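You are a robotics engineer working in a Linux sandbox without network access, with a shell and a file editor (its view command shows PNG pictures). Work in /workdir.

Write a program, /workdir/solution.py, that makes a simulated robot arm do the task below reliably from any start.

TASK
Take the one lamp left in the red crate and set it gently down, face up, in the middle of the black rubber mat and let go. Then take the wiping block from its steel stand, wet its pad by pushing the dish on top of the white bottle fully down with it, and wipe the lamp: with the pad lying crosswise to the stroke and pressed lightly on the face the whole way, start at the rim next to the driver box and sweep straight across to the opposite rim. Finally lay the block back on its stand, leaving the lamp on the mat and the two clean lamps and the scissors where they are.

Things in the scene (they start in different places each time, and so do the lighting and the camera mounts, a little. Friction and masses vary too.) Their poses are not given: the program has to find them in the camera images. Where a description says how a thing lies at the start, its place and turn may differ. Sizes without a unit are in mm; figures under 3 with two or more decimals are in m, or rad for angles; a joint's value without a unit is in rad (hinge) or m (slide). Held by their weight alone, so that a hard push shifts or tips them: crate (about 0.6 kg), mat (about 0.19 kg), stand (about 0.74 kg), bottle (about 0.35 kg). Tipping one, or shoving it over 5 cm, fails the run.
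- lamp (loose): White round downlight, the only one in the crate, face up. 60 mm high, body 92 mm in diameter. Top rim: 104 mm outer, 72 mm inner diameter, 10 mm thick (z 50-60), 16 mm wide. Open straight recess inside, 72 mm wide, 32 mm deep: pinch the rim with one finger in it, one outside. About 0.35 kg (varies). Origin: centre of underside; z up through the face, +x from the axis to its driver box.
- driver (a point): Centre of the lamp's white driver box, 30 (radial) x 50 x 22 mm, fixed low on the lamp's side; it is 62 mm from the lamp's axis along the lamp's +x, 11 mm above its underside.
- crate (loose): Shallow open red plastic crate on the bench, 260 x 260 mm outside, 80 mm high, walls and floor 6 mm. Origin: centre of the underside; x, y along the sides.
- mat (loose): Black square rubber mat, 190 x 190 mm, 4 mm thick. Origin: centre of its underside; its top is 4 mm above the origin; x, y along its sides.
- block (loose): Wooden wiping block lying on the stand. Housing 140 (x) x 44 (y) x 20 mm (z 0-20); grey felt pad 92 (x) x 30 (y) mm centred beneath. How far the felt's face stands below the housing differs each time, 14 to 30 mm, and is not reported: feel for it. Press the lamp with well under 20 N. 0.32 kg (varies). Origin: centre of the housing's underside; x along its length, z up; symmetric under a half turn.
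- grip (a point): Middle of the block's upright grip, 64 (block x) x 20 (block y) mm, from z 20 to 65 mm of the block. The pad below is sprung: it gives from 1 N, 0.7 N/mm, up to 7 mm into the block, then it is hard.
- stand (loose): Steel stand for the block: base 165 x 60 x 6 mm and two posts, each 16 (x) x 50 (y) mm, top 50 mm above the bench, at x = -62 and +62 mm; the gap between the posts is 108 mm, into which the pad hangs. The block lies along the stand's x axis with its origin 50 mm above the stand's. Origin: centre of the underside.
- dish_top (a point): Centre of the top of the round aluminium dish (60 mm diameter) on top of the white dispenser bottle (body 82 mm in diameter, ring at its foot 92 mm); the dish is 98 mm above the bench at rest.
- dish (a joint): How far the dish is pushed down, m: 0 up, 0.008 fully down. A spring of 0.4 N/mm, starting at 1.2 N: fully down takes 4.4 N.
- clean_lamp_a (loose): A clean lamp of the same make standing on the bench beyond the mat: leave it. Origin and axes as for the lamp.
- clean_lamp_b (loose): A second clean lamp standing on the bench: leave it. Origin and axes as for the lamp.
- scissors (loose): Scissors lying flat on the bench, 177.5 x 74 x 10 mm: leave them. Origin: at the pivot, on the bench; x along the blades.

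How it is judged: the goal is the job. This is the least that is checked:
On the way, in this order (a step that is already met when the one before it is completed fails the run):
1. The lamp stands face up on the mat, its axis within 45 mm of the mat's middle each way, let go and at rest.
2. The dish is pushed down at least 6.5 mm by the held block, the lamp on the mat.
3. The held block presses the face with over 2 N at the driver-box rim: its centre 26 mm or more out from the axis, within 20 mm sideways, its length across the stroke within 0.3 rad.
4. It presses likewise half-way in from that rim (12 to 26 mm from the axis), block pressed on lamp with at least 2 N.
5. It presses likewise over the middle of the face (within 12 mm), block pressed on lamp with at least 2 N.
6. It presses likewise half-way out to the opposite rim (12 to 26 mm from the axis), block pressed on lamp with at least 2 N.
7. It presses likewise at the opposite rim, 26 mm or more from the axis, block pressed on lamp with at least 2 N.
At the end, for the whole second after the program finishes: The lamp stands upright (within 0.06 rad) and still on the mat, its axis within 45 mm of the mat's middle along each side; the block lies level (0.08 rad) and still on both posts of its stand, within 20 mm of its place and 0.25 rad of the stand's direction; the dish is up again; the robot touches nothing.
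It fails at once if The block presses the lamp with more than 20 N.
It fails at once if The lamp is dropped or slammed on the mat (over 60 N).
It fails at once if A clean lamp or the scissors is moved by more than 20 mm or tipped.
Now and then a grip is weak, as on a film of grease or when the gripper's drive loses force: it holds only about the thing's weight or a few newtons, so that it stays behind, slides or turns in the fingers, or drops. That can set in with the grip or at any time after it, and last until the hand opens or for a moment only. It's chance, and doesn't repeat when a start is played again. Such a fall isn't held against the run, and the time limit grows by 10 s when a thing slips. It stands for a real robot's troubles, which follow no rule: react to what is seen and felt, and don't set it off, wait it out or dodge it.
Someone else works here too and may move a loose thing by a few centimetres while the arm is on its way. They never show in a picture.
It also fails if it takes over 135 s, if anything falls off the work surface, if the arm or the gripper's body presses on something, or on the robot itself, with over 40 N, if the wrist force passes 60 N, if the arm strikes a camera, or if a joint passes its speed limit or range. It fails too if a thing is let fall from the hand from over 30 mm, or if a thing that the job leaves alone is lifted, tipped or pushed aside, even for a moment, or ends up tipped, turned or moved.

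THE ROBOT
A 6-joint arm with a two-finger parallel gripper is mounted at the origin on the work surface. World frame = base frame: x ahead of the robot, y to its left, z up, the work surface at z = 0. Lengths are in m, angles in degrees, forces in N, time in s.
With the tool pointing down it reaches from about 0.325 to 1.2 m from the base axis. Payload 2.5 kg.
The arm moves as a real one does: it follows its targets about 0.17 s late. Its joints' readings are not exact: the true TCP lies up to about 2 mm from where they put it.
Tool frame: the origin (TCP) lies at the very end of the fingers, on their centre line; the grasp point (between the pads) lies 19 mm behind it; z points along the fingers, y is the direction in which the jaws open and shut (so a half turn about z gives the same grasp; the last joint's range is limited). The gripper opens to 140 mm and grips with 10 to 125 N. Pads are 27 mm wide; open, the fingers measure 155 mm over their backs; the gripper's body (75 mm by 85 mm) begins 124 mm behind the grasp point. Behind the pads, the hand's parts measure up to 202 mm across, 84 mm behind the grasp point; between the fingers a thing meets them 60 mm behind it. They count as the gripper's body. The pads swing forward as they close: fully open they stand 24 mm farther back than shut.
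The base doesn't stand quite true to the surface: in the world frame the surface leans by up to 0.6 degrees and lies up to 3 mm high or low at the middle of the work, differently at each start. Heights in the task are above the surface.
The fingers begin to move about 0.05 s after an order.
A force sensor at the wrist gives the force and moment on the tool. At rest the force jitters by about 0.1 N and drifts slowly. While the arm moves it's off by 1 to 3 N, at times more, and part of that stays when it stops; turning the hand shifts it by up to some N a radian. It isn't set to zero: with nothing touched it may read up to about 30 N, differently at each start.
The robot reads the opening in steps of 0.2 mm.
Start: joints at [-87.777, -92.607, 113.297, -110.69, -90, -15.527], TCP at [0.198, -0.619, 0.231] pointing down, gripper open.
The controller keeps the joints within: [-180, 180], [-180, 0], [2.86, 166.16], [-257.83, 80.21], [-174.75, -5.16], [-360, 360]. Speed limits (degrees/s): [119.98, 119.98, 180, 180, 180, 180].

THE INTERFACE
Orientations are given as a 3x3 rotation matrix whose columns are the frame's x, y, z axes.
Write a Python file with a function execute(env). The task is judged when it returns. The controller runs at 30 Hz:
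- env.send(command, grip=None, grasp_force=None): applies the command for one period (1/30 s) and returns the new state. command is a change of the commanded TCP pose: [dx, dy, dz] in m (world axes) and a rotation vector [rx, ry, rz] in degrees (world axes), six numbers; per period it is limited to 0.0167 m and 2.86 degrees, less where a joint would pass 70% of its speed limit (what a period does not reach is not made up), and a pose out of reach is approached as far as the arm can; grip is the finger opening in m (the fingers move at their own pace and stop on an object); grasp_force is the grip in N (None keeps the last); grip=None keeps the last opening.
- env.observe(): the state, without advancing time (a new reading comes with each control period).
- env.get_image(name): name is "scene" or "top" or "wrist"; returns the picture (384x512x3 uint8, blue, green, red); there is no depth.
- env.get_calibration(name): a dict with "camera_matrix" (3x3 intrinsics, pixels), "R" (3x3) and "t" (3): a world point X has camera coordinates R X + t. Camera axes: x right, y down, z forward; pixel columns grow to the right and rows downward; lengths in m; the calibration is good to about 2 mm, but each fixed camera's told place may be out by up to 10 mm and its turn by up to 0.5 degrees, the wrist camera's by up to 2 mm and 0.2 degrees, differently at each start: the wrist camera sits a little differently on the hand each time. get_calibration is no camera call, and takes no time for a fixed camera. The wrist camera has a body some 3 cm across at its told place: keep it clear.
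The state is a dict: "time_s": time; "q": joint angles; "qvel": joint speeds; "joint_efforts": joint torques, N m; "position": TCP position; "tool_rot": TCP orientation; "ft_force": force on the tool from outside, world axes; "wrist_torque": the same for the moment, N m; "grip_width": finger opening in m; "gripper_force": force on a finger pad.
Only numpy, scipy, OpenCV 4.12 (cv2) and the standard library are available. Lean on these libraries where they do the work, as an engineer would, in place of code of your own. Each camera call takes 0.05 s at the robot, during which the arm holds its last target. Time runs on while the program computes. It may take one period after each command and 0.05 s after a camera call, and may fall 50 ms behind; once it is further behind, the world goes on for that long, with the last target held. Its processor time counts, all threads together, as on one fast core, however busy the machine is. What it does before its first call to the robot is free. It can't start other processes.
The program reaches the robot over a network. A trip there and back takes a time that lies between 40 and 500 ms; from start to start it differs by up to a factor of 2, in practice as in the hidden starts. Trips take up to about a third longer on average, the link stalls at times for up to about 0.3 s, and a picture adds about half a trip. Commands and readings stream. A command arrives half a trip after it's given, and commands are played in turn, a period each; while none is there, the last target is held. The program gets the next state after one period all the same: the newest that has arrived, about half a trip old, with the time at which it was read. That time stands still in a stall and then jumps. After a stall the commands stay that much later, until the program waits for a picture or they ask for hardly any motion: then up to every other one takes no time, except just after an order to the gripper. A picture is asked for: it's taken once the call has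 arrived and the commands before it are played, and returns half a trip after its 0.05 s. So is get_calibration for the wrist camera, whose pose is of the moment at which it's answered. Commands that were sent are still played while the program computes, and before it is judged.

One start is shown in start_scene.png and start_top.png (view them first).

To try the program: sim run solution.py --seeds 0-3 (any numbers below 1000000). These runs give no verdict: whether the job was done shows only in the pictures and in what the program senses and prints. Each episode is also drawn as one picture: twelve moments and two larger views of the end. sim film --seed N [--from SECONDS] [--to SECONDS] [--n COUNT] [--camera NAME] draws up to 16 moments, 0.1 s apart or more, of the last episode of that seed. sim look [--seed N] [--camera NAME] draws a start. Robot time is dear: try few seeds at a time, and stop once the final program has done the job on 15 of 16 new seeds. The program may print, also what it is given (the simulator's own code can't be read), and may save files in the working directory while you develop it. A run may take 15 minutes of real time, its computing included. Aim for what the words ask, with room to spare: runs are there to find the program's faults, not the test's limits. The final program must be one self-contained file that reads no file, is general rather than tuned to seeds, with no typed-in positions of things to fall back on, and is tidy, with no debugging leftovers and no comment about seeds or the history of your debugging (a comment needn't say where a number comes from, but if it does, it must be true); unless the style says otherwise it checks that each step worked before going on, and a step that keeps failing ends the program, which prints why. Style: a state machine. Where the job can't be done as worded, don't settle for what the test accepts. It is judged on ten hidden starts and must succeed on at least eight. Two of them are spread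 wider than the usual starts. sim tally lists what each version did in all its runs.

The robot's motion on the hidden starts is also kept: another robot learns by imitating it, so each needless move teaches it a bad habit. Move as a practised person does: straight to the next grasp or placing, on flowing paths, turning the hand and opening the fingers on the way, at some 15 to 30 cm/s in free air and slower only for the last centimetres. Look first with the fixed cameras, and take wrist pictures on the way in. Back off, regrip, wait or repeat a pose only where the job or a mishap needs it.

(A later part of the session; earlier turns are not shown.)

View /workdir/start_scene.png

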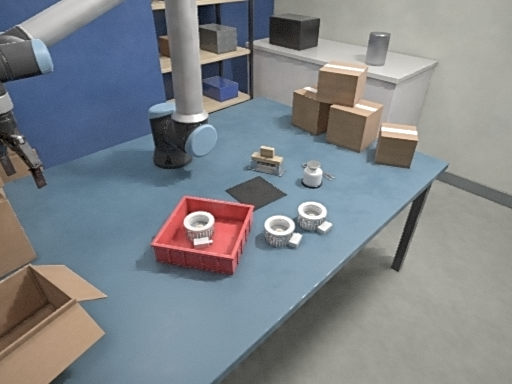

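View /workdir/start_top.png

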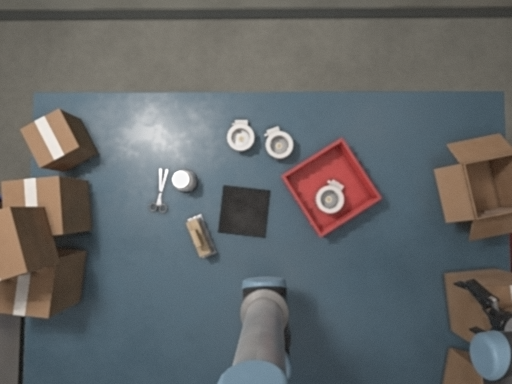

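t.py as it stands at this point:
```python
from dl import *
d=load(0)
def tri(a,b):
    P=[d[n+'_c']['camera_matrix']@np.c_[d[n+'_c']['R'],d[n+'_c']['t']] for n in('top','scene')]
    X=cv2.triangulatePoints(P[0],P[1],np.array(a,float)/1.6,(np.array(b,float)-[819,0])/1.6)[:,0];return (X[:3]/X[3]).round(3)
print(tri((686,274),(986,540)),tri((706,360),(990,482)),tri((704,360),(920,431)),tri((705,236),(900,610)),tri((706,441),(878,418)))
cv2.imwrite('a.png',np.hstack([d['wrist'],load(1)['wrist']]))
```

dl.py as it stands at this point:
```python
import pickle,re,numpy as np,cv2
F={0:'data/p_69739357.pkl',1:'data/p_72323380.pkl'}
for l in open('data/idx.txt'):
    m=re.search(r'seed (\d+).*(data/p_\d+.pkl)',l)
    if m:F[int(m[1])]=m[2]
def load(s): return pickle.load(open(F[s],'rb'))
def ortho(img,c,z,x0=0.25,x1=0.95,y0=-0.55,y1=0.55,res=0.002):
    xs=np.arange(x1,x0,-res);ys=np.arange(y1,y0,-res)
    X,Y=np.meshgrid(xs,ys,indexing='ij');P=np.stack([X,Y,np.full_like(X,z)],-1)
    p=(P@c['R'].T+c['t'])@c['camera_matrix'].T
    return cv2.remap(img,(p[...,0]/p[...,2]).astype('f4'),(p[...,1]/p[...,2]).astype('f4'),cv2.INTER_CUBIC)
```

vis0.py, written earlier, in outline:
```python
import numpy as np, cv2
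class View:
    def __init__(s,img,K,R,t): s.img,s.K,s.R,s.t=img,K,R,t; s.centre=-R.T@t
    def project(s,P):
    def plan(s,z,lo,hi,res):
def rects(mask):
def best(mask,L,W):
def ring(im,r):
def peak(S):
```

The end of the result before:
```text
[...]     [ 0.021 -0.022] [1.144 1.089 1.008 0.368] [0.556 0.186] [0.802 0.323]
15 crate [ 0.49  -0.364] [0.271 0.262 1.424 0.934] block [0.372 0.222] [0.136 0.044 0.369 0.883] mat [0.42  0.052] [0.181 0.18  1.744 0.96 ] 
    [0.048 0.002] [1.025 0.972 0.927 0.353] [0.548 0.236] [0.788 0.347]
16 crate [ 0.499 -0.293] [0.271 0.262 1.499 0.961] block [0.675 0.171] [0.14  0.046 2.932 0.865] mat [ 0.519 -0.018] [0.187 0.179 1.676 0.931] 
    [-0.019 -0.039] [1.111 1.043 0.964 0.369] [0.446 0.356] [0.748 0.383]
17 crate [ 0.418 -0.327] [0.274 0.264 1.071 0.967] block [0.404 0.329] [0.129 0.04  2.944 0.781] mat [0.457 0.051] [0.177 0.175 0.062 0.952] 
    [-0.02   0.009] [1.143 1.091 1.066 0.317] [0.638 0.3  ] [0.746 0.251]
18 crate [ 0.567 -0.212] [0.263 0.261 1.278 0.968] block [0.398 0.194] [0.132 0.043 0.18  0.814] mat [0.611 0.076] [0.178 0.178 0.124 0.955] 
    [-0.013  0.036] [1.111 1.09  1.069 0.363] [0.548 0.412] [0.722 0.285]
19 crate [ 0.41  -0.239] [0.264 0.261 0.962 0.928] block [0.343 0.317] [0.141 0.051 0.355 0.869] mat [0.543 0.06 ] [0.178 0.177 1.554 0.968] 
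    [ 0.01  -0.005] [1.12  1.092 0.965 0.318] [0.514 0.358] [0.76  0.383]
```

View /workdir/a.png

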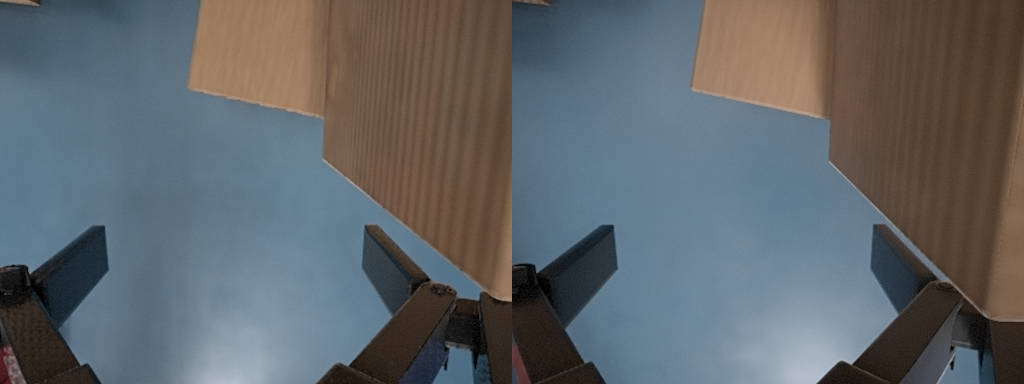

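```bash
cd /workdir; sed '/^if __name__/,$d' vis0.py > p3.py; cat >> p3.py <<'E'
import pickle
from scipy.spatial.transform import Rotation as Rot
def execute(env):
    s=env.observe();c=env.get_calibration('top');top=env.get_image('top')
    o=coarse(View(top,c['camera_matrix'],c['R'],c['t']))
    cur=np.r_[s['position'],np.arctan2(s['tool_rot'][1,0],s['tool_rot'][0,0])]
    log=[];pics=[]
    def step(p,**k):
        d=p-cur;cur[:]=p
        s=env.send([*d[:3],0,0,np.degrees(d[3])],**k);log.append((cur.copy(),s))
    def move(p,v=.25,lin=False,**k):
        p=np.array(p,float);a=cur.copy();T=max(np.linalg.norm(p[:3]-a[:3])/v*(1 if lin else 1.5),abs(p[3]-a[3])/.9,.4);n=int(T*30)
        for i in range(1,n+1):
            u=i/n;step(a+(p-a)*(u if lin else u*u*(3-2*u)),**k)
    def wait(t):
        for i in range(int(t*30)):step(cur.copy())
    def pic(n):
        wait(.2);im=env.get_image('wrist');pics.append((n,im,env.observe(),cur.copy(),len(log)))
    move([*o['lamp'],.16,-.6],grip=.045);pic('lamp')
    move([*o['mat'][0],.16,0]);pic('mat')
    move([*o['block'][0],.19,0]);pic('block')
    b=o['bottle'][0][0]
    move([b[0],b[1]-.05,.19,0]);pic('bottle')
    wait(.7);move(cur-[0,0,.02,0],v=.015,lin=True);wait(1);move(cur-[0,0,.01,0],v=.005,lin=True);wait(1);move(cur-[0,.08,0,0],v=.04);wait(1)
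    pickle.dump(dict(o=o,log=log,pics=pics),open('/workdir/data/h_%d.pkl'%int(o['lamp'][0]*1000),'wb'))
E
sim run p3.py --seeds 0-1; ls data/h_*; python3 -c "
import pickle,glob,cv2,numpy as np
cv2.imwrite('a.png',np.vstack([np.hstack([p[1] for p in pickle.load(open(f,'rb'))['pics']]) for f in sorted(glob.glob('data/h_*'))]))"; python3 -c "import matplotlib"
```

View /workdir/a.png

```text
seed 0: ran (23.35 s, 0.38 s of it while the program computed)
  peaks (forces smoothed over 0.04 s; joint_speed as a share of its limit): {'wrist_N': 1.44, 'joint_speed': 0.23}
seed 1: ran (24.04 s, 0.23 s of it while the program computed)
  peaks (forces smoothed over 0.04 s; joint_speed as a share of its limit): {'wrist_N': 1.45, 'joint_speed': 0.23}
seed 0 drawn, picture: /workdir/pics/film_22_0.png
seed 1 drawn, picture: /workdir/pics/film_22_1.png
2 run
data/h_510.pkl
data/h_560.pkl
Traceback (most recent call last):
  File "<string>", line 1, in <module>
    import matplotlib
ModuleNotFoundError: No module named 'matplotlib'
```

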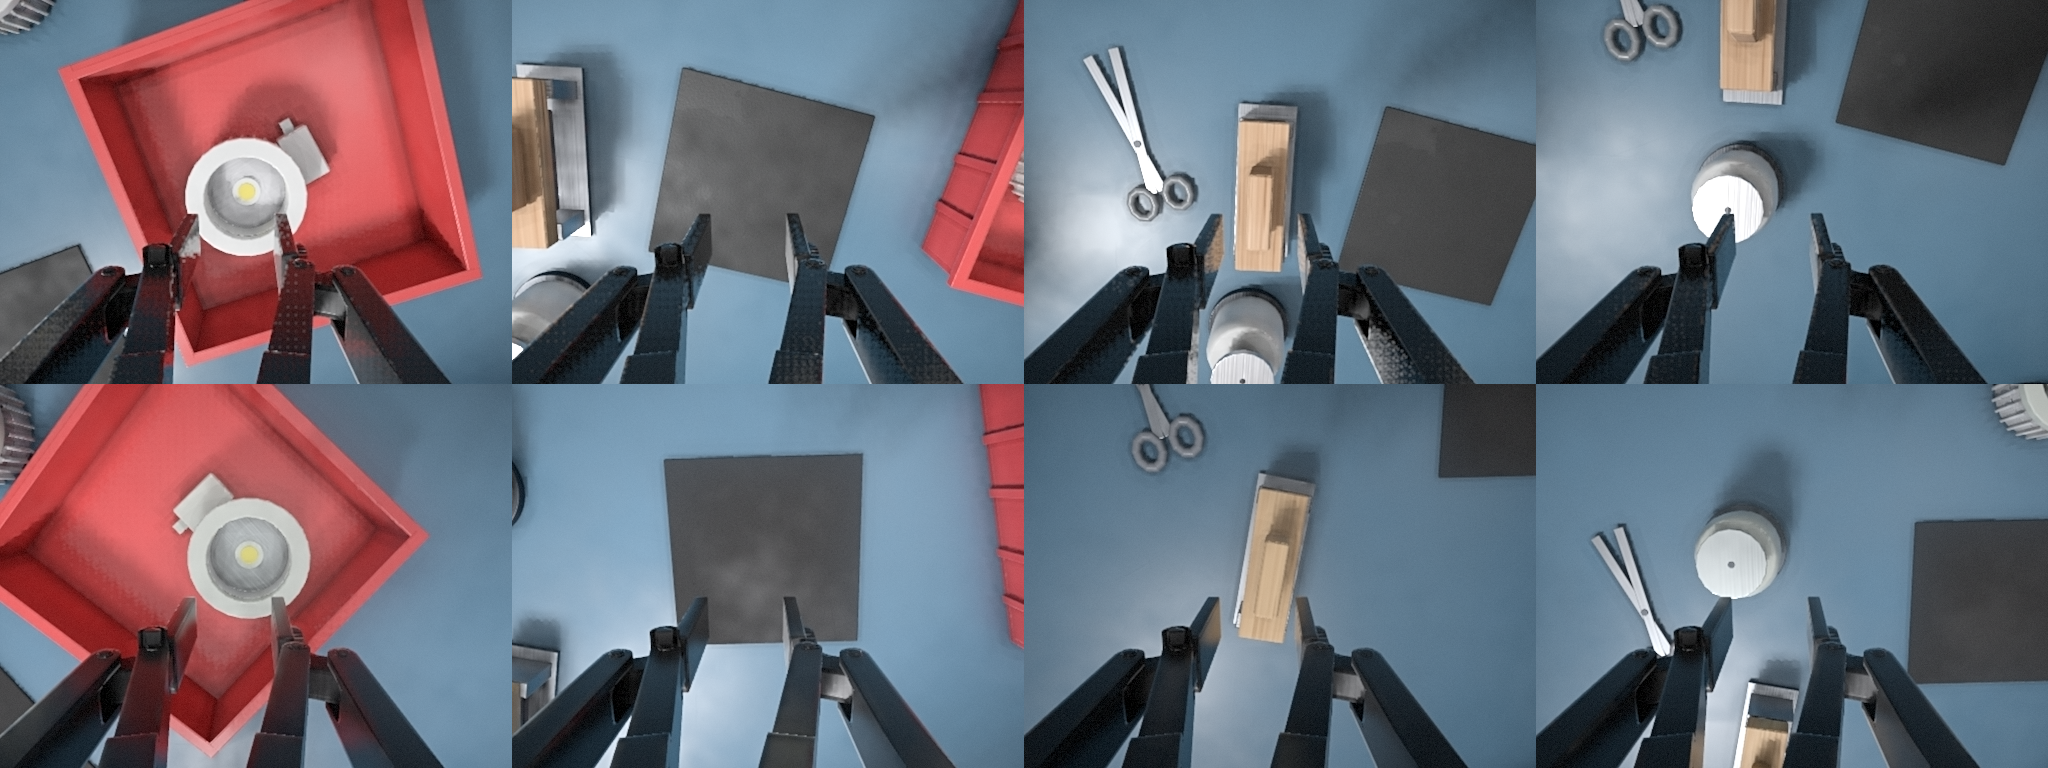

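```bash
cd /workdir; cat > pl.py <<'E'
import numpy as np,cv2
COL=[(0,0,220),(0,150,0),(220,0,0),(0,140,200),(150,0,150),(100,100,100)]
def plot(t,ys,title='',W=1700,H=240,lim=None):
    im=np.full((H,W,3),255,'u1');ys=np.atleast_2d(np.array(ys,float));lo,hi=lim or (ys.min(),ys.max());hi+=1e-9
    X=lambda t_:50+(t_-t[0])/(t[-1]-t[0])*(W-60);Y=lambda y:H-18-(y-lo)/(hi-lo)*(H-30)
    def ticks(a,b,n):
        r=(b-a)/n;m=10**np.floor(np.log10(r));st=m*min(k for k in(1,2,5,10) if k*m>=r);return np.arange(np.ceil(a/st)*st,b,st)
    for v in ticks(lo,hi,9):cv2.line(im,(50,int(Y(v))),(W,int(Y(v))),(220,)*3);cv2.putText(im,'%.4g'%round(v,6),(0,int(Y(v))+4),0,.4,(0,0,0))
    for v in ticks(t[0],t[-1],40):cv2.line(im,(int(X(v)),0),(int(X(v)),H-15),(220,)*3);cv2.putText(im,'%.4g'%v,(int(X(v))-8,H-3),0,.4,(0,0,0))
    for y,c in zip(ys,COL):cv2.polylines(im,[np.c_[X(np.array(t)),Y(y)].astype('i4')],False,c,1,cv2.LINE_AA)
    cv2.putText(im,title,(60,14),0,.5,(0,0,0));return im
E
cat > t.py <<'E'
import pickle,glob
from pl import *
ims=[]
for f in sorted(glob.glob('data/h_*')):
    d=pickle.load(open(f,'rb'));L=d['log'];t=np.array([s['time_s'] for c,s in L]);F=np.array([s['ft_force'] for c,s in L]);P=np.array([s['position'] for c,s in L]);C=np.array([c for c,s in L])
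    M=np.array([s['wrist_torque'] for c,s in L])
    ims+=[plot(t,(F-F[0]).T,'F'),plot(t,(M-M[0]).T,'M',H=150),plot(t,(P-C[:,:3]).T*1000,'err',lim=(-5,5),H=200),plot(t,(P-P[0]).T,'P',H=120)]
    for n,im,s,c,i in d['pics']:print(n,(s['position']-c[:3])*1000,s['time_s'],L[i-1][1]['time_s'],s['grip_width'],s['tool_rot'][2])
cv2.imwrite('a.png',np.vstack(ims))
E
python3 t.py
```

View /workdir/a.png

```text
lamp [-0.02928772 -0.03992533  0.01889236] 5.1333 4.375 0.045113 [-2.91308445e-05 -1.74762105e-05 -9.99999999e-01]
mat [ 0.01789431 -0.16380305  0.02134415] 7.7417 7.1083 0.045113 [ 1.58907897e-05 -1.36767186e-05 -1.00000000e+00]
block [-0.02552332 -0.20838369 -0.01193021] 9.7167 9.1 0.045113 [-3.93263795e-07 -7.75488066e-06 -1.00000000e+00]
bottle [0.33160203 0.02491866 0.06363219] 11.6167 10.9833 0.045113 [ 1.05348795e-04 -1.41281860e-05 -9.99999994e-01]
lamp [-0.11820301 -0.06814077  0.00216564] 4.3583 3.7917 0.045113 [-4.16464398e-05  4.79035158e-06 -9.99999999e-01]
mat [ 0.03090021 -0.22421084  0.04530655] 7.4583 6.925 0.045113 [ 6.86156522e-05  5.89741372e-07 -9.99999998e-01]
block [ 0.02988946 -0.03479036 -0.00260484] 10.1667 9.525 0.045113 [-3.20927156e-06  1.19070166e-05 -1.00000000e+00]
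bottle [-0.23242352 -0.01071522 -0.02081966] 12.3 11.7583 0.045113 [-9.42035129e-06  7.58085284e-05 -9.99999997e-01]
```

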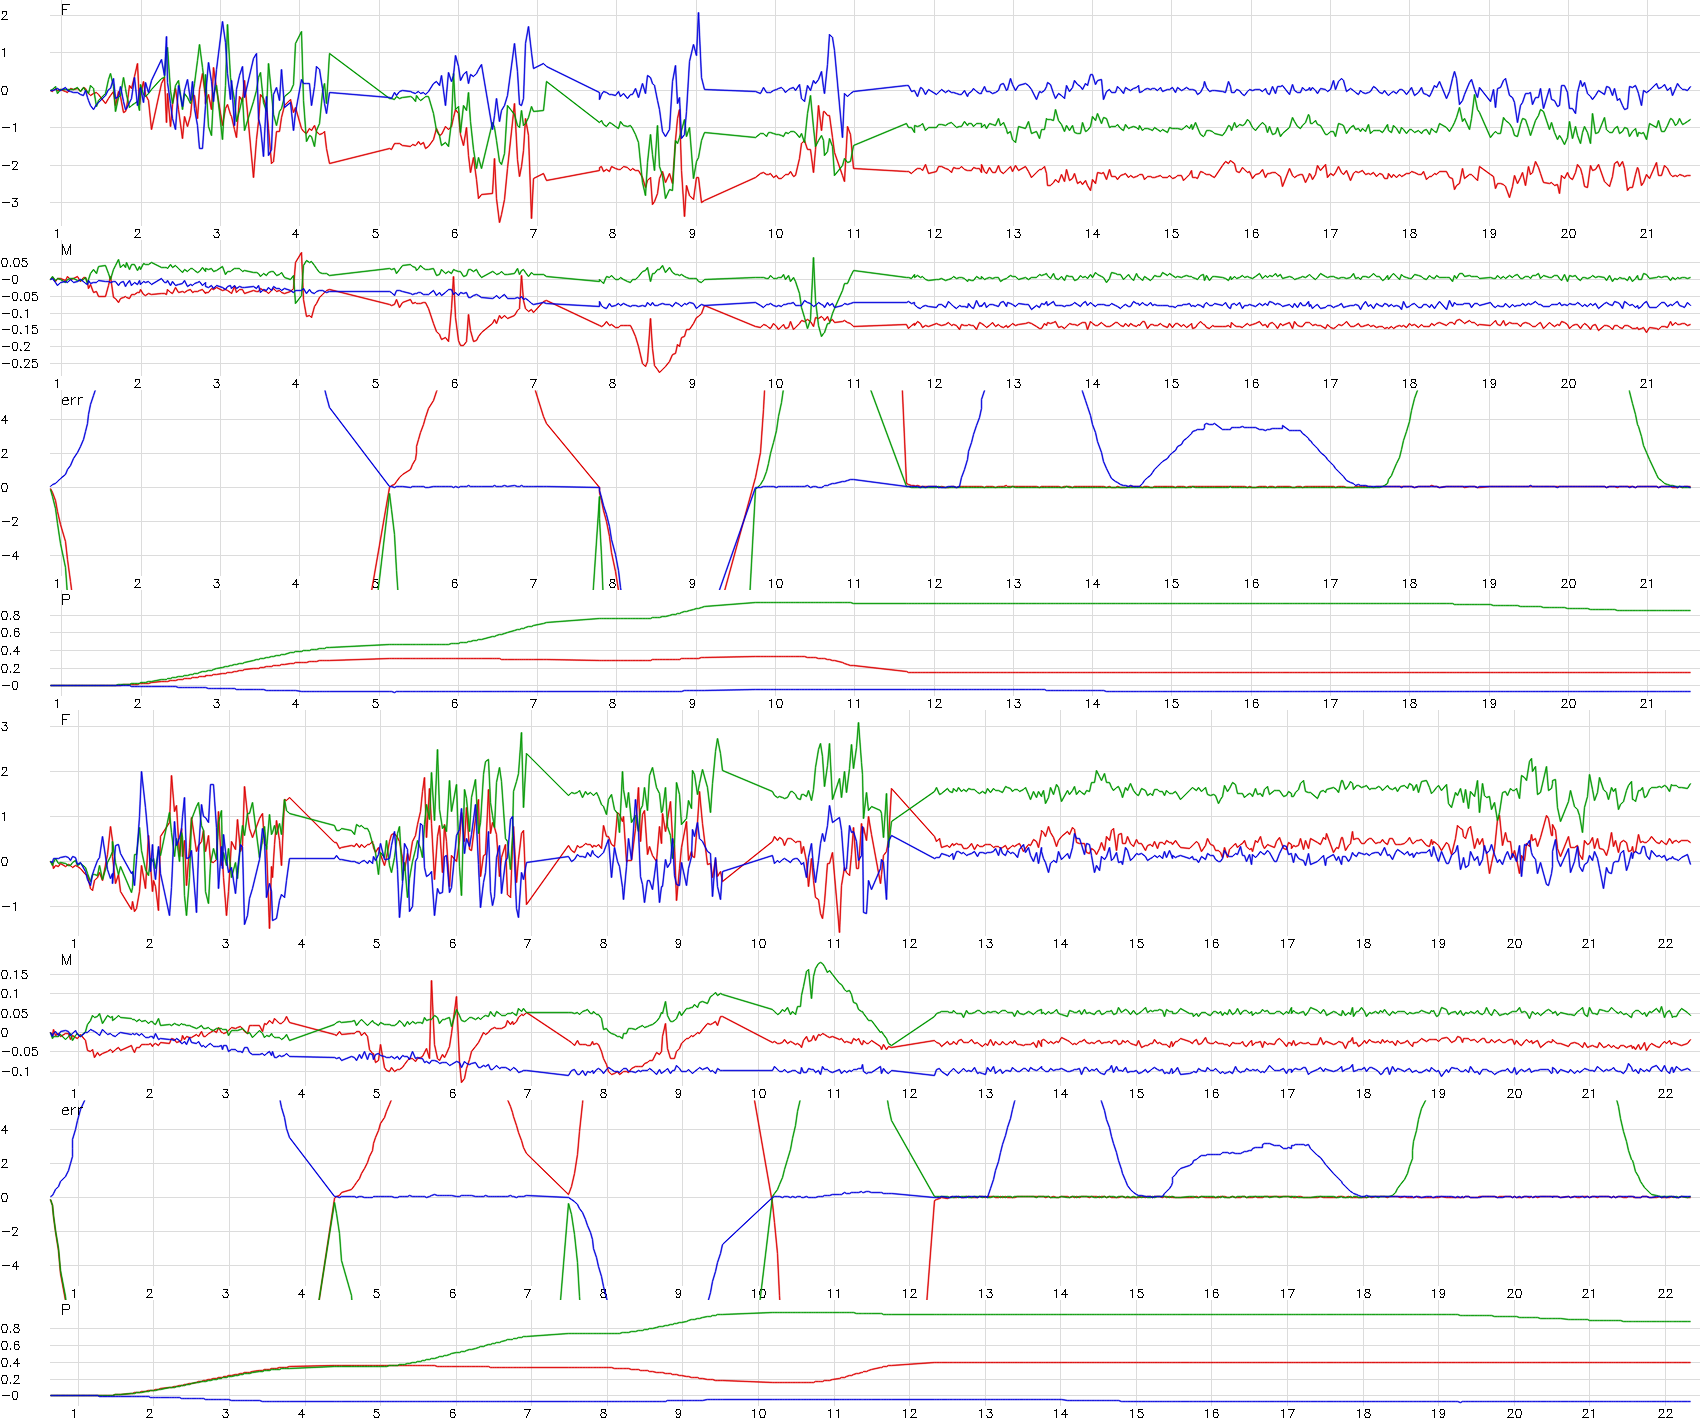

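```bash
cd /workdir; cat > part_vision.py <<'E'
"""Set the lamp on the mat, wet the wiping block, wipe the lamp and put the block back.

Things are found by matching their outlines: roughly in the top camera's picture, then
closely in a wrist picture on the way in. Heights of contact are found by feel.
A pose is (x, y, z, yaw); lengths are in m, angles in rad, forces in N.
"""
from collections import deque, namedtuple

import cv2
import numpy as np
from scipy.ndimage import convolve1d, maximum_filter
from scipy.optimize import least_squares
from scipy.spatial.transform import Rotation

# ---------------------------------------------------------------- the things

LAMP_HEIGHT, RIM_OUTER, RIM_INNER = 0.060, 0.052, 0.036
CRATE_HALF, CRATE_HEIGHT, CRATE_WALL = 0.130, 0.080, 0.006
MAT_HALF, MAT_THICKNESS = 0.095, 0.004
STAND_HEIGHT, HOUSING_HEIGHT = 0.050, 0.020
DISH_HEIGHT = 0.098

# The wrist camera's mount in the tool frame, as env.get_calibration tells it.
# Asking for it costs a network trip, so it is asked once and carried along with the tool.


def wrap(angle, period=2 * np.pi):
    return (angle + period / 2) % period - period / 2


def heading(angle):
    return np.array([np.cos(angle), np.sin(angle)])


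def turn(yaw):
    c, s = np.cos(yaw), np.sin(yaw)
    return np.array([[c, -s, 0.0], [s, c, 0.0], [0.0, 0.0, 1.0]])


def placed(points, pose):
    """World coordinates of points given in a thing's frame. The pose may end in two tilts."""
    if len(pose) > 4:
        points = points @ Rotation.from_rotvec([pose[4], pose[5], 0.0]).as_matrix().T
    return points @ turn(pose[3]).T + pose[:3]


# ---------------------------------------------------------------- outlines

# A level edge: points, outward normals, and whether the inside is known to be brighter (+1),
# darker (-1) or may be either (0). `drop` is the height of the upright wall below the edge.
Edge = namedtuple("Edge", "points normals sign drop")
# `colour` weighs blue, green and red into the channel in which the thing stands out.
Shape = namedtuple("Shape", "edges colour")


def circle(radius, z, sign):
    normals = np.c_[heading(np.linspace(0, 2 * np.pi, 90, endpoint=False)).T, np.zeros(90)]
    return Edge(radius * normals + [0, 0, z], normals, sign, 0.0)


def rectangle(length, width, z, sign, x=0.0, drop=0.0, sides=(0, 1, 2, 3)):
    points, normals = [], []
    for side in sides:
        out, along = (length, width) if side % 2 == 0 else (width, length)
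        steps = np.linspace(-1, 1, max(5, int(along / 0.004))) * (along / 2 - 0.002)
        frame = turn(side * np.pi / 2)
        points += [frame @ [out / 2, step, 0] + [x, 0, z] for step in steps]
        normals += [frame[:, 0]] * len(steps)
    return Edge(np.array(points), np.array(normals), sign, drop)


GREY, BLUISH, REDDISH, WOODEN = (.11, .59, .30), (.6, .4, 0), (0, -1, 1), (-1.2, .9, .3)
LAMP = Shape([circle(RIM_OUTER, LAMP_HEIGHT, 1), circle(RIM_INNER, LAMP_HEIGHT, -1)], BLUISH)
DRIVER = Shape([rectangle(0.030, 0.050, 0.022, 1, x=0.062, sides=(0, 1, 3))], BLUISH)
CRATE = Shape([rectangle(2 * CRATE_HALF, 2 * CRATE_HALF, CRATE_HEIGHT, 1, drop=CRATE_HEIGHT)], REDDISH)
MAT = Shape([rectangle(2 * MAT_HALF, 2 * MAT_HALF, MAT_THICKNESS, -1, drop=MAT_THICKNESS)], BLUISH)
BLOCK = Shape([rectangle(0.140, 0.044, HOUSING_HEIGHT, 1, drop=HOUSING_HEIGHT)], WOODEN)
STAND = Shape([rectangle(0.165, 0.060, 0.006, 0),
               rectangle(0.016, 0.050, STAND_HEIGHT, 0, x=0.062),
               rectangle(0.016, 0.050, STAND_HEIGHT, 0, x=-0.062)], GREY)
BOTTLE_BODY = Shape([circle(0.041, 0.060, 1)], GREY)
DISH = Shape([circle(0.030, DISH_HEIGHT, 0), circle(0.046, 0.004, 0)], GREY)

Sighting = namedtuple("Sighting", "pose score")


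class View:
    """A picture with its camera, and a mask of what isn't hidden by nearer things."""

    def __init__(self, image, camera_matrix, R, t):
        self.image = image.astype(np.float32)
        self.K, self.R, self.t = camera_matrix, R, t
        self.eye = -R.T @ t
        self.clear = np.zeros(image.shape[:2], np.float32)
        self.clear[3:-3, 3:-3] = 1

    def project(self, points):
        p = (points @ self.R.T + self.t) @ self.K.T
        return p[..., :2] / p[..., 2:]

    def without(self, *solids):
        """The same view with convex solids (their world corners) masked out."""
        view = View(self.image, self.K, self.R, self.t)
        view.clear = self.clear.copy()
        for corners in solids:
            hull = cv2.convexHull(self.project(corners).round().astype(np.int32))
            cv2.fillConvexPoly(view.clear, hull, 0)
            cv2.polylines(view.clear, [hull], True, 0, 5)
        return view

    def sample(self, layer, pixels):
        return cv2.remap(layer, pixels.astype(np.float32), None, cv2.INTER_LINEAR)

    def outline(self, edge, pose):
        """An edge's points as seen from here: where its wall faces the camera, the wall's foot."""
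        facing = np.sum((self.eye - placed(edge.points, pose)) * (edge.normals @ turn(pose[3]).T), 1) > 0
        return edge.points - np.outer(facing, [0, 0, edge.drop])

    def search(self, shape, centre, reach, z, yaws=(0.0,), cell=0.002, count=1):
        """The best places of a shape within `reach` of `centre`, by correlating edge directions."""
        rim = int(max(np.hypot(*e.points[:, :2].T).max() for e in shape.edges) / cell) + 2
        half = np.round(np.broadcast_to(reach, 2) / cell).astype(int)
        x, y = np.meshgrid(*[centre[i] + cell * np.arange(-half[i] - rim, half[i] + rim + 1) for i in (0, 1)])
        channel = self.image @ np.float32(shape.colour)
        fields = []
        for edge in shape.edges:
            pixels = self.project(np.dstack([x, y, np.full_like(x, z + edge.points[0, 2])]))
            plan = cv2.GaussianBlur(self.sample(channel, pixels), (0, 0), 0.9)
            clear = cv2.erode(self.sample(self.clear, pixels), np.ones((3, 3)))
            slope = (cv2.Sobel(plan, -1, 1, 0) + 1j * cv2.Sobel(plan, -1, 0, 1)) / 8
            slope *= clear / (np.abs(slope) + 4)
            fields.append((-edge.sign * slope if edge.sign else slope ** 2, clear))
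        total = sum(len(e.points) for e in shape.edges)
        inner = np.s_[rim:rim + 2 * half[1] + 1, rim:rim + 2 * half[0] + 1]
        scores = []
        for yaw in yaws:
            match, seen = 0.0, 0.0
            for edge, (field, clear) in zip(shape.edges, fields):
                cells = (edge.points @ turn(yaw).T / cell).round().astype(int) + rim
                normals = (edge.normals @ turn(yaw).T) @ [1, 1j, 0]
                for (u, v, _), normal in zip(cells, (normals if edge.sign else normals ** 2).conj()):
                    window = np.s_[v:v + 2 * half[1] + 1, u:u + 2 * half[0] + 1]
                    match = match + (field[window] * np.complex64(normal)).real
                    seen = seen + clear[window]
            scores.append(match / np.maximum(seen, 0.4 * total))
        best, which = np.max(scores, 0), np.argmax(scores, 0)
        rows, cols = np.nonzero(best == maximum_filter(best, int(0.08 / cell)))
        peaks = sorted(zip(rows, cols), key=lambda p: -best[p])[:count]
        return [Sighting(np.array([x[inner][p], y[inner][p], z, yaws[which[p]]]), best[p]) for p in peaks]

    def fit(self, shape, pose, slack, windows=(6, 3, 2)):
        """Refine a pose on sub-pixel edges. `slack` is how far each figure may be out (0: fixed).

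        The score is the share of the visible outline that lies on an edge in the picture.
        """
        start, slack = np.array(pose, float), np.array(slack, float)
        free = slack > 0
        channel = cv2.GaussianBlur(self.image @ np.float32(shape.colour), (0, 0), 0.7)
        normals = np.vstack([e.normals for e in shape.edges])
        signs = np.concatenate([np.full(len(e.points), e.sign) for e in shape.edges])[:, None]
        change = np.zeros(free.sum())

        def moved(amount):
            result = start.copy()
            result[free] += amount * slack[free]
            return result

        for window in windows:
            pose = moved(change)
            points = np.vstack([self.outline(e, pose) for e in shape.edges])
            pixels = self.project(placed(points, pose))
            along = self.project(placed(points + 0.001 * np.cross([0, 0, 1], normals), pose)) - pixels
            across = along[:, ::-1] * [-1, 1] / np.hypot(*along.T)[:, None]
            offsets = np.arange(-window - 1, window + 1.1, 0.5)
            rays = pixels[:, None] + offsets[:, None] * across[:, None]
            profile = self.sample(channel, rays)
            fall = profile[:, :-2] - profile[:, 2:]
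            fall = np.where(signs == 0, np.abs(fall), signs * fall)
            rows, peak = np.arange(len(fall)), fall[:, 1:-1].argmax(1) + 1
            before, top, after = (fall[rows, peak + k] for k in (-1, 0, 1))
            visible = self.sample(self.clear, rays).min(1) > 0.99
            good = visible & (top > 3) & (top >= before) & (top >= after)
            if good.sum() < 8:
                return Sighting(start, 0.0)
            shift = offsets[peak + 1] + 0.25 * (before - after) / np.minimum(before - 2 * top + after, -1e-6)
            found = (pixels + shift[:, None] * across)[good]

            def misfit(amount):
                return np.sum((self.project(placed(points[good], moved(amount))) - found) * across[good], 1)

            change = least_squares(lambda a: np.r_[misfit(a), 0.7 * a], change, loss="soft_l1" if window > 3 else "cauchy",
                                   f_scale=0.5, max_nfev=10).x
        return Sighting(moved(change), np.sum(np.abs(misfit(change)) < 1.0) / max(visible.sum(), 0.3 * len(points)))

    def driver(self, lamp):
        """A lamp's pose with its yaw turned to the driver box, and how clearly the box is seen."""
        view = self.without(placed(circle(RIM_OUTER - 0.002, LAMP_HEIGHT, 0).points, lamp))
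        channel = self.image @ np.float32(DRIVER.colour)
        edge, yaws = DRIVER.edges[0], np.radians(np.arange(0, 360, 3))
        step = max(0.002, 1.3 * np.linalg.norm(self.eye - lamp[:3]) / self.K[0, 0])
        inside, outside = (self.project(np.array([placed(edge.points + k * edge.normals, np.r_[lamp[:3], yaw])
                                                  for yaw in yaws])) for k in (-step, step))
        seen = view.sample(view.clear, inside) * self.sample(self.clear, outside)
        contrast = self.sample(channel, inside) - self.sample(channel, outside)
        scores = np.sum(seen * contrast / (np.abs(contrast) + 20), 1) / np.maximum(seen.sum(1), 0.5 * len(edge.points))
        best = np.r_[lamp[:3], yaws[scores.argmax()]]
        return Sighting(view.fit(DRIVER, best, (0, 0, 0, 0.05), (3, 2)).pose, scores.max())


def hand_solids(position, rotation, opening):
    """The two fingers with their linkages, as convex solids in world coordinates."""
    w = opening / 2
    pad = [(w, 0.0), (w + 0.009, 0.0), (w, -0.06), (w + 0.012, -0.06)]
    link = [(w, -0.058), (w + 0.018, -0.058), (w + 0.032, -0.083), (0.066, -0.14), (0.004, -0.14)]
    return [np.array([[x, side * y, z] for y, z in part for x in (-0.014, 0.016)]) @ rotation.T + position
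            for part in (pad, link) for side in (-1, 1)]


WORK_CENTRE, WORK_REACH = (0.57, 0.0), (0.34, 0.56)


def survey(view):
    """Rough poses of the things, from a fixed camera."""
    def find(shape, z, period=None, count=1):
        yaws = np.arange(0, period, np.radians(6)) if period else (0.0,)
        return view.search(shape, WORK_CENTRE, WORK_REACH, z, yaws, 0.004, count)

    def refined(shape, sighting):
        return view.fit(shape, sighting.pose, (0.005, 0.005, 0, 0.1), (2, 2)).pose

    seen = {"crate": find(CRATE, 0.0, np.pi / 2)[0], "mat": find(MAT, 0.0, np.pi / 2)[0],
            "block": find(BLOCK, STAND_HEIGHT, np.pi)[0]}
    lamps = find(LAMP, 0.003, count=3)
    seen["lamp"] = min(lamps, key=lambda s: np.linalg.norm(s.pose[:2] - seen["crate"].pose[:2]))
    seen["bottle"] = next(s for s in find(BOTTLE_BODY, 0.0, count=8)
                          if all(np.linalg.norm(s.pose[:2] - other.pose[:2]) > 0.06 for other in lamps + [seen["block"]]))
    shapes = {"crate": CRATE, "mat": MAT, "block": BLOCK, "lamp": LAMP, "bottle": BOTTLE_BODY}
    return {name: Sighting(refined(shapes[name], s), s.score) for name, s in seen.items()}
E
cat > t.py <<'E'
from dl import *
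from part_vision import *
import vis0,time,glob
np.set_printoptions(precision=3,suppress=True,linewidth=200)
def draw(im,V,shape,pose,k=1):
    for e in shape.edges:
        for p in V.project(placed(V.outline(e,pose),pose)): cv2.circle(im,tuple(np.round((p+.5)*k-.5).astype(int)),1 if k>1 else 0,(0,255,0),-1)
if __name__=='__main__':
  ims=[]
  for s in range(20):
    d=load(s);c=d['top_c'];V=View(d['top'],**c);t=time.process_time();o=survey(V);dr=V.driver(o['lamp'].pose);t=time.process_time()-t
    r=vis0.coarse(vis0.View(d['top'],c['camera_matrix'],c['R'],c['t']));r={k:(r[k] if k=='lamp' else r[k][0][0] if k=='bottle' else r[k][0]) for k in o}
    print(s,'%.2f'%t,*['%s %.0f %.2f'%(k,1000*np.linalg.norm(o[k].pose[:2]-r[k]),o[k].score) for k in o],'%.2f'%dr.score)
    im=cv2.resize(d['top'],None,fx=4,fy=4,interpolation=cv2.INTER_CUBIC);draw(im,V,DRIVER,dr.pose,4);u,v=(V.project(dr.pose[:3]+[0,0,.03])*4).astype(int);ims.append(im[v-110:v+110,u-110:u+110])
  cv2.imwrite('a.png',np.vstack([np.hstack(ims[i:i+5]) for i in range(0,20,5)]))
E
python3 t.py
```

View /workdir/a.png

```text
0 2.08 crate 11 0.75 mat 3 0.78 block 7 0.66 lamp 0 0.86 bottle 1 0.82 0.73
1 1.88 crate 8 0.74 mat 2 0.83 block 8 0.69 lamp 1 0.82 bottle 1 0.83 0.80
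2 1.80 crate 4 0.68 mat 1 0.79 block 5 0.67 lamp 2 0.85 bottle 2 0.82 0.85
3 1.67 crate 12 0.71 mat 1 0.81 block 8 0.66 lamp 1 0.86 bottle 1 0.84 0.85
4 1.44 crate 13 0.73 mat 2 0.78 block 3 0.69 lamp 1 0.84 bottle 0 0.87 0.18
5 1.84 crate 4 0.76 mat 1 0.78 block 8 0.64 lamp 1 0.87 bottle 1 0.85 0.47
6 1.96 crate 10 0.70 mat 2 0.77 block 5 0.67 lamp 2 0.80 bottle 1 0.85 0.83
7 1.89 crate 11 0.75 mat 1 0.80 block 6 0.66 lamp 1 0.85 bottle 2 0.86 0.83
8 2.02 crate 11 0.70 mat 2 0.78 block 3 0.64 lamp 0 0.67 bottle 1 0.89 0.78
9 1.45 crate 9 0.68 mat 2 0.79 block 6 0.66 lamp 1 0.83 bottle 1 0.74 0.84
10 1.58 crate 9 0.71 mat 2 0.77 block 6 0.65 lamp 0 0.82 bottle 2 0.84 0.84
11 1.57 crate 7 0.72 mat 1 0.79 block 5 0.69 lamp 1 0.88 bottle 0 0.81 0.81
12 1.53 crate 9 0.74 mat 0 0.78 block 3 0.62 lamp 0 0.70 bottle 0 0.89 0.75
13 1.39 crate 7 0.71 mat 1 0.75 block 4 0.63 lamp 0 0.84 bottle 3 0.84 0.81
14 1.24 crate 13 0.71 mat 1 0.79 block 4 0.64 lamp 1 0.87 bottle 1 0.86 0.78
15 1.64 crate 18 0.69 mat 0 0.76 block 1 0.63 lamp 1 0.62 bottle 1 0.87 0.76
16 1.54 crate 14 0.72 mat 3 0.78 block 2 0.66 lamp 2 0.64 bottle 3 0.85 0.74
17 1.30 crate 12 0.72 mat 2 0.77 block 5 0.62 lamp 0 0.83 bottle 2 0.85 0.38
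18 1.30 crate 8 0.75 mat 1 0.78 block 3 0.69 lamp 1 0.83 bottle 2 0.83 0.75
19 1.27 crate 6 0.71 mat 2 0.77 block 4 0.61 lamp 1 0.62 bottle 1 0.85 0.71
```

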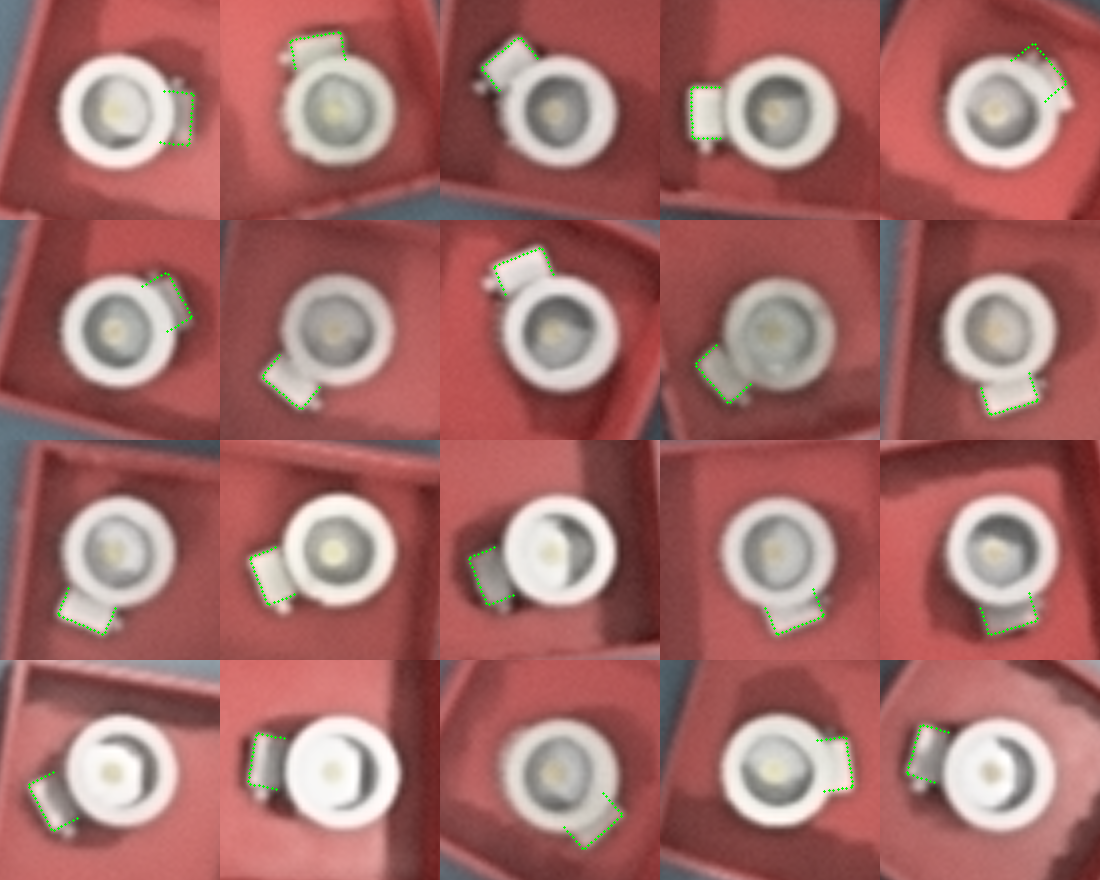

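```bash
cd /workdir; python3 - <<'E'
s=open('part_vision.py').read()
a=s.index("            slope *= clear /");b=s.index("        best, which = np.max")
s=s[:a]+'''            slope *= clear / (np.abs(slope) + 4)
            field = -edge.sign * slope if edge.sign else slope ** 2
            fields.append((np.dstack([field.real, field.imag]), clear))
        total = sum(len(e.points) for e in shape.edges)
        inner = np.s_[rim:-rim, rim:-rim]
        scores = []
        for yaw in yaws:
            match, seen = 0.0, 0.0
            for edge, (field, clear) in zip(shape.edges, fields):
                u, v, _ = ((edge.points @ turn(yaw).T / cell).round().astype(int) + rim).T
                normals = ((edge.normals @ turn(yaw).T) @ [1, 1j, 0]) ** (1 if edge.sign else 2)
                template = np.zeros((2 * rim + 1, 2 * rim + 1, 3), np.float32)
                np.add.at(template, (v, u), np.c_[normals.real, normals.imag, np.ones(len(u))])
                match += cv2.matchTemplate(field, template[..., :2].copy(), cv2.TM_CCORR)
                seen += cv2.matchTemplate(clear, template[..., 2].copy(), cv2.TM_CCORR)
            scores.append(match / np.maximum(seen, 0.4 * total))
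'''+s[b:]
s=s.replace("# ---------------------------------------------------------------- the things","cv2.setNumThreads(1)\n\n# ---------------------------------------------------------------- the things")
open('part_vision.py','w').write(s)
E
python3 t.py | head -5; OPENBLAS_NUM_THREADS=1 python3 t.py | head -2;  python3 -m cProfile -s tottime t.py | grep -A12 tottime
cat > t2.py <<'E'
from t import *
MP=np.array([0.0768,0.01208,-0.22416]);MR=np.array([[0.00028,-0.97272,-0.23199],[1.,0.00041,-0.00054],[0.00063,-0.23199,0.97272]])
K=load(0)['wrist_c']['camera_matrix']
def wv(im,s):
    R=(s['tool_rot']@MR).T;C=s['position']+s['tool_rot']@MP
    return View(im,K,R,-R@C).without(*hand_solids(s['position'],s['tool_rot'],s['grip_width']))
if __name__=='__main__':
  rows=[]
  for f in sorted(glob.glob('data/h_*')):
    d=pickle.load(open(f,'rb'));o=d['o'];row=[]
    for n,im,s,c,i in d['pics']:
        V=wv(im,s);t=time.process_time()
        sh,g,z,y={'lamp':(LAMP,o['lamp'],.006,[0]),'mat':(MAT,o['mat'][0],0,o['mat'][3]+np.radians(np.arange(-15,16,3))),'block':(BLOCK,o['block'][0],.05,o['block'][3]+np.radians(np.arange(-15,16,3))),'bottle':(DISH,o['bottle'][0][0],0,[0])}[n]
        a=V.search(sh,g,.07,z,y)[0];b=V.fit(sh,a.pose,(.005,.005,.005,.1));t=time.process_time()-t
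        print(n,g,a.pose,'%.2f'%a.score,b.pose*[1000,1000,1000,1],'%.2f'%b.score,'t %.2f'%t)
        I=cv2.resize(im,None,fx=2,fy=2,interpolation=cv2.INTER_CUBIC);I[cv2.resize(V.clear,None,fx=2,fy=2)<.5,2]=120;draw(I,V,sh,b.pose,2)
        if n=='lamp':dr=V.driver(b.pose);draw(I,V,DRIVER,dr.pose,2);print(dr)
        if n=='block':draw(I,V,STAND,b.pose-[0,0,.05,0],2)
        if n=='bottle':draw(I,V,BOTTLE_BODY,b.pose,2)
        row.append(I[100:700,250:750])
    rows.append(np.hstack(row))
  cv2.imwrite('a.png',np.vstack(rows))
E
python3 t2.py
```

View /workdir/a.png

```text
0 2.08 crate 11 0.75 mat 3 0.78 block 7 0.66 lamp 0 0.86 bottle 1 0.82 0.73
1 2.05 crate 8 0.74 mat 2 0.83 block 8 0.69 lamp 1 0.82 bottle 1 0.83 0.80
2 2.04 crate 4 0.68 mat 1 0.79 block 5 0.67 lamp 2 0.85 bottle 2 0.82 0.85
3 2.07 crate 12 0.71 mat 1 0.81 block 8 0.66 lamp 1 0.86 bottle 1 0.84 0.85
4 2.02 crate 13 0.73 mat 2 0.78 block 3 0.69 lamp 1 0.84 bottle 0 0.87 0.18
0 2.46 crate 11 0.75 mat 3 0.78 block 7 0.66 lamp 0 0.86 bottle 1 0.82 0.73
1 2.11 crate 8 0.74 mat 2 0.83 block 8 0.69 lamp 1 0.82 bottle 1 0.83 0.80
   ncalls  tottime  percall  cumtime  percall filename:lineno(function)
     2520   47.340    0.019   47.340    0.019 {matchTemplate}
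      120    8.709    0.073    8.709    0.073 {filter2D}
      100    3.096    0.031    3.096    0.031 vis0.py:4(project)
       20    0.962    0.048   15.105    0.755 vis0.py:29(coarse)
    21174    0.957    0.000    0.957    0.000 {method 'reduce' of 'numpy.ufunc' objects}
      100    0.913    0.009   51.297    0.513 part_vision.py:121(search)
     6468    0.845    0.000    0.845    0.000 part_vision.py:99(project)
      472    0.792    0.002    0.792    0.002 {method 'argmax' of 'numpy.ndarray' objects}
      884    0.534    0.001    0.534    0.001 {remap}
      100    0.417    0.004    0.418    0.004 shape_base.py:380(stack)
    11777    0.285    0.000    0.377    0.000 _index_tricks_impl.py:344(__getitem__)
    13839    0.271    0.000    0.271    0.000 {method 'astype' of 'numpy.ndarray' objects}
lamp [ 0.51  -0.156] [ 0.504 -0.156  0.006  0.   ] 0.85 [ 502.93  -156.939    5.361   -0.   ] 0.97 t 0.05
Sighting(pose=array([ 0.503, -0.157,  0.005,  4.652]), score=np.float32(0.82388526))
mat [0.489 0.143] [0.483 0.141 0.    2.879] 0.84 [481.946 140.517   1.255   2.901] 1.00 t 0.52
block [0.526 0.332] [0.514 0.336 0.05  3.075] 0.79 [514.288 336.189  52.778   3.091] 0.99 t 0.36
bottle [0.354 0.362] [0.338 0.356 0.    0.   ] 0.41 [340.199 353.524  -0.155   0.   ] 0.70 t 0.09
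lamp [ 0.56  -0.272] [ 0.568 -0.286  0.006  0.   ] 0.83 [ 567.442 -285.825    3.376   -0.   ] 0.93 t 0.07
Sighting(pose=array([ 0.567, -0.286,  0.003,  0.146]), score=np.float32(0.8149349))
mat [0.53  0.114] [0.538 0.102 0.    0.018] 0.86 [538.325 102.655  -3.121   0.026] 0.94 t 0.56
block [0.359 0.373] [0.361 0.367 0.05  3.004] 0.78 [359.564 366.732  48.529   2.984] 1.00 t 0.37
bottle [0.596 0.392] [0.604 0.378 0.    0.   ] 0.37 [605.485 380.874  -8.457  -0.003] 0.60 t 0.10
```

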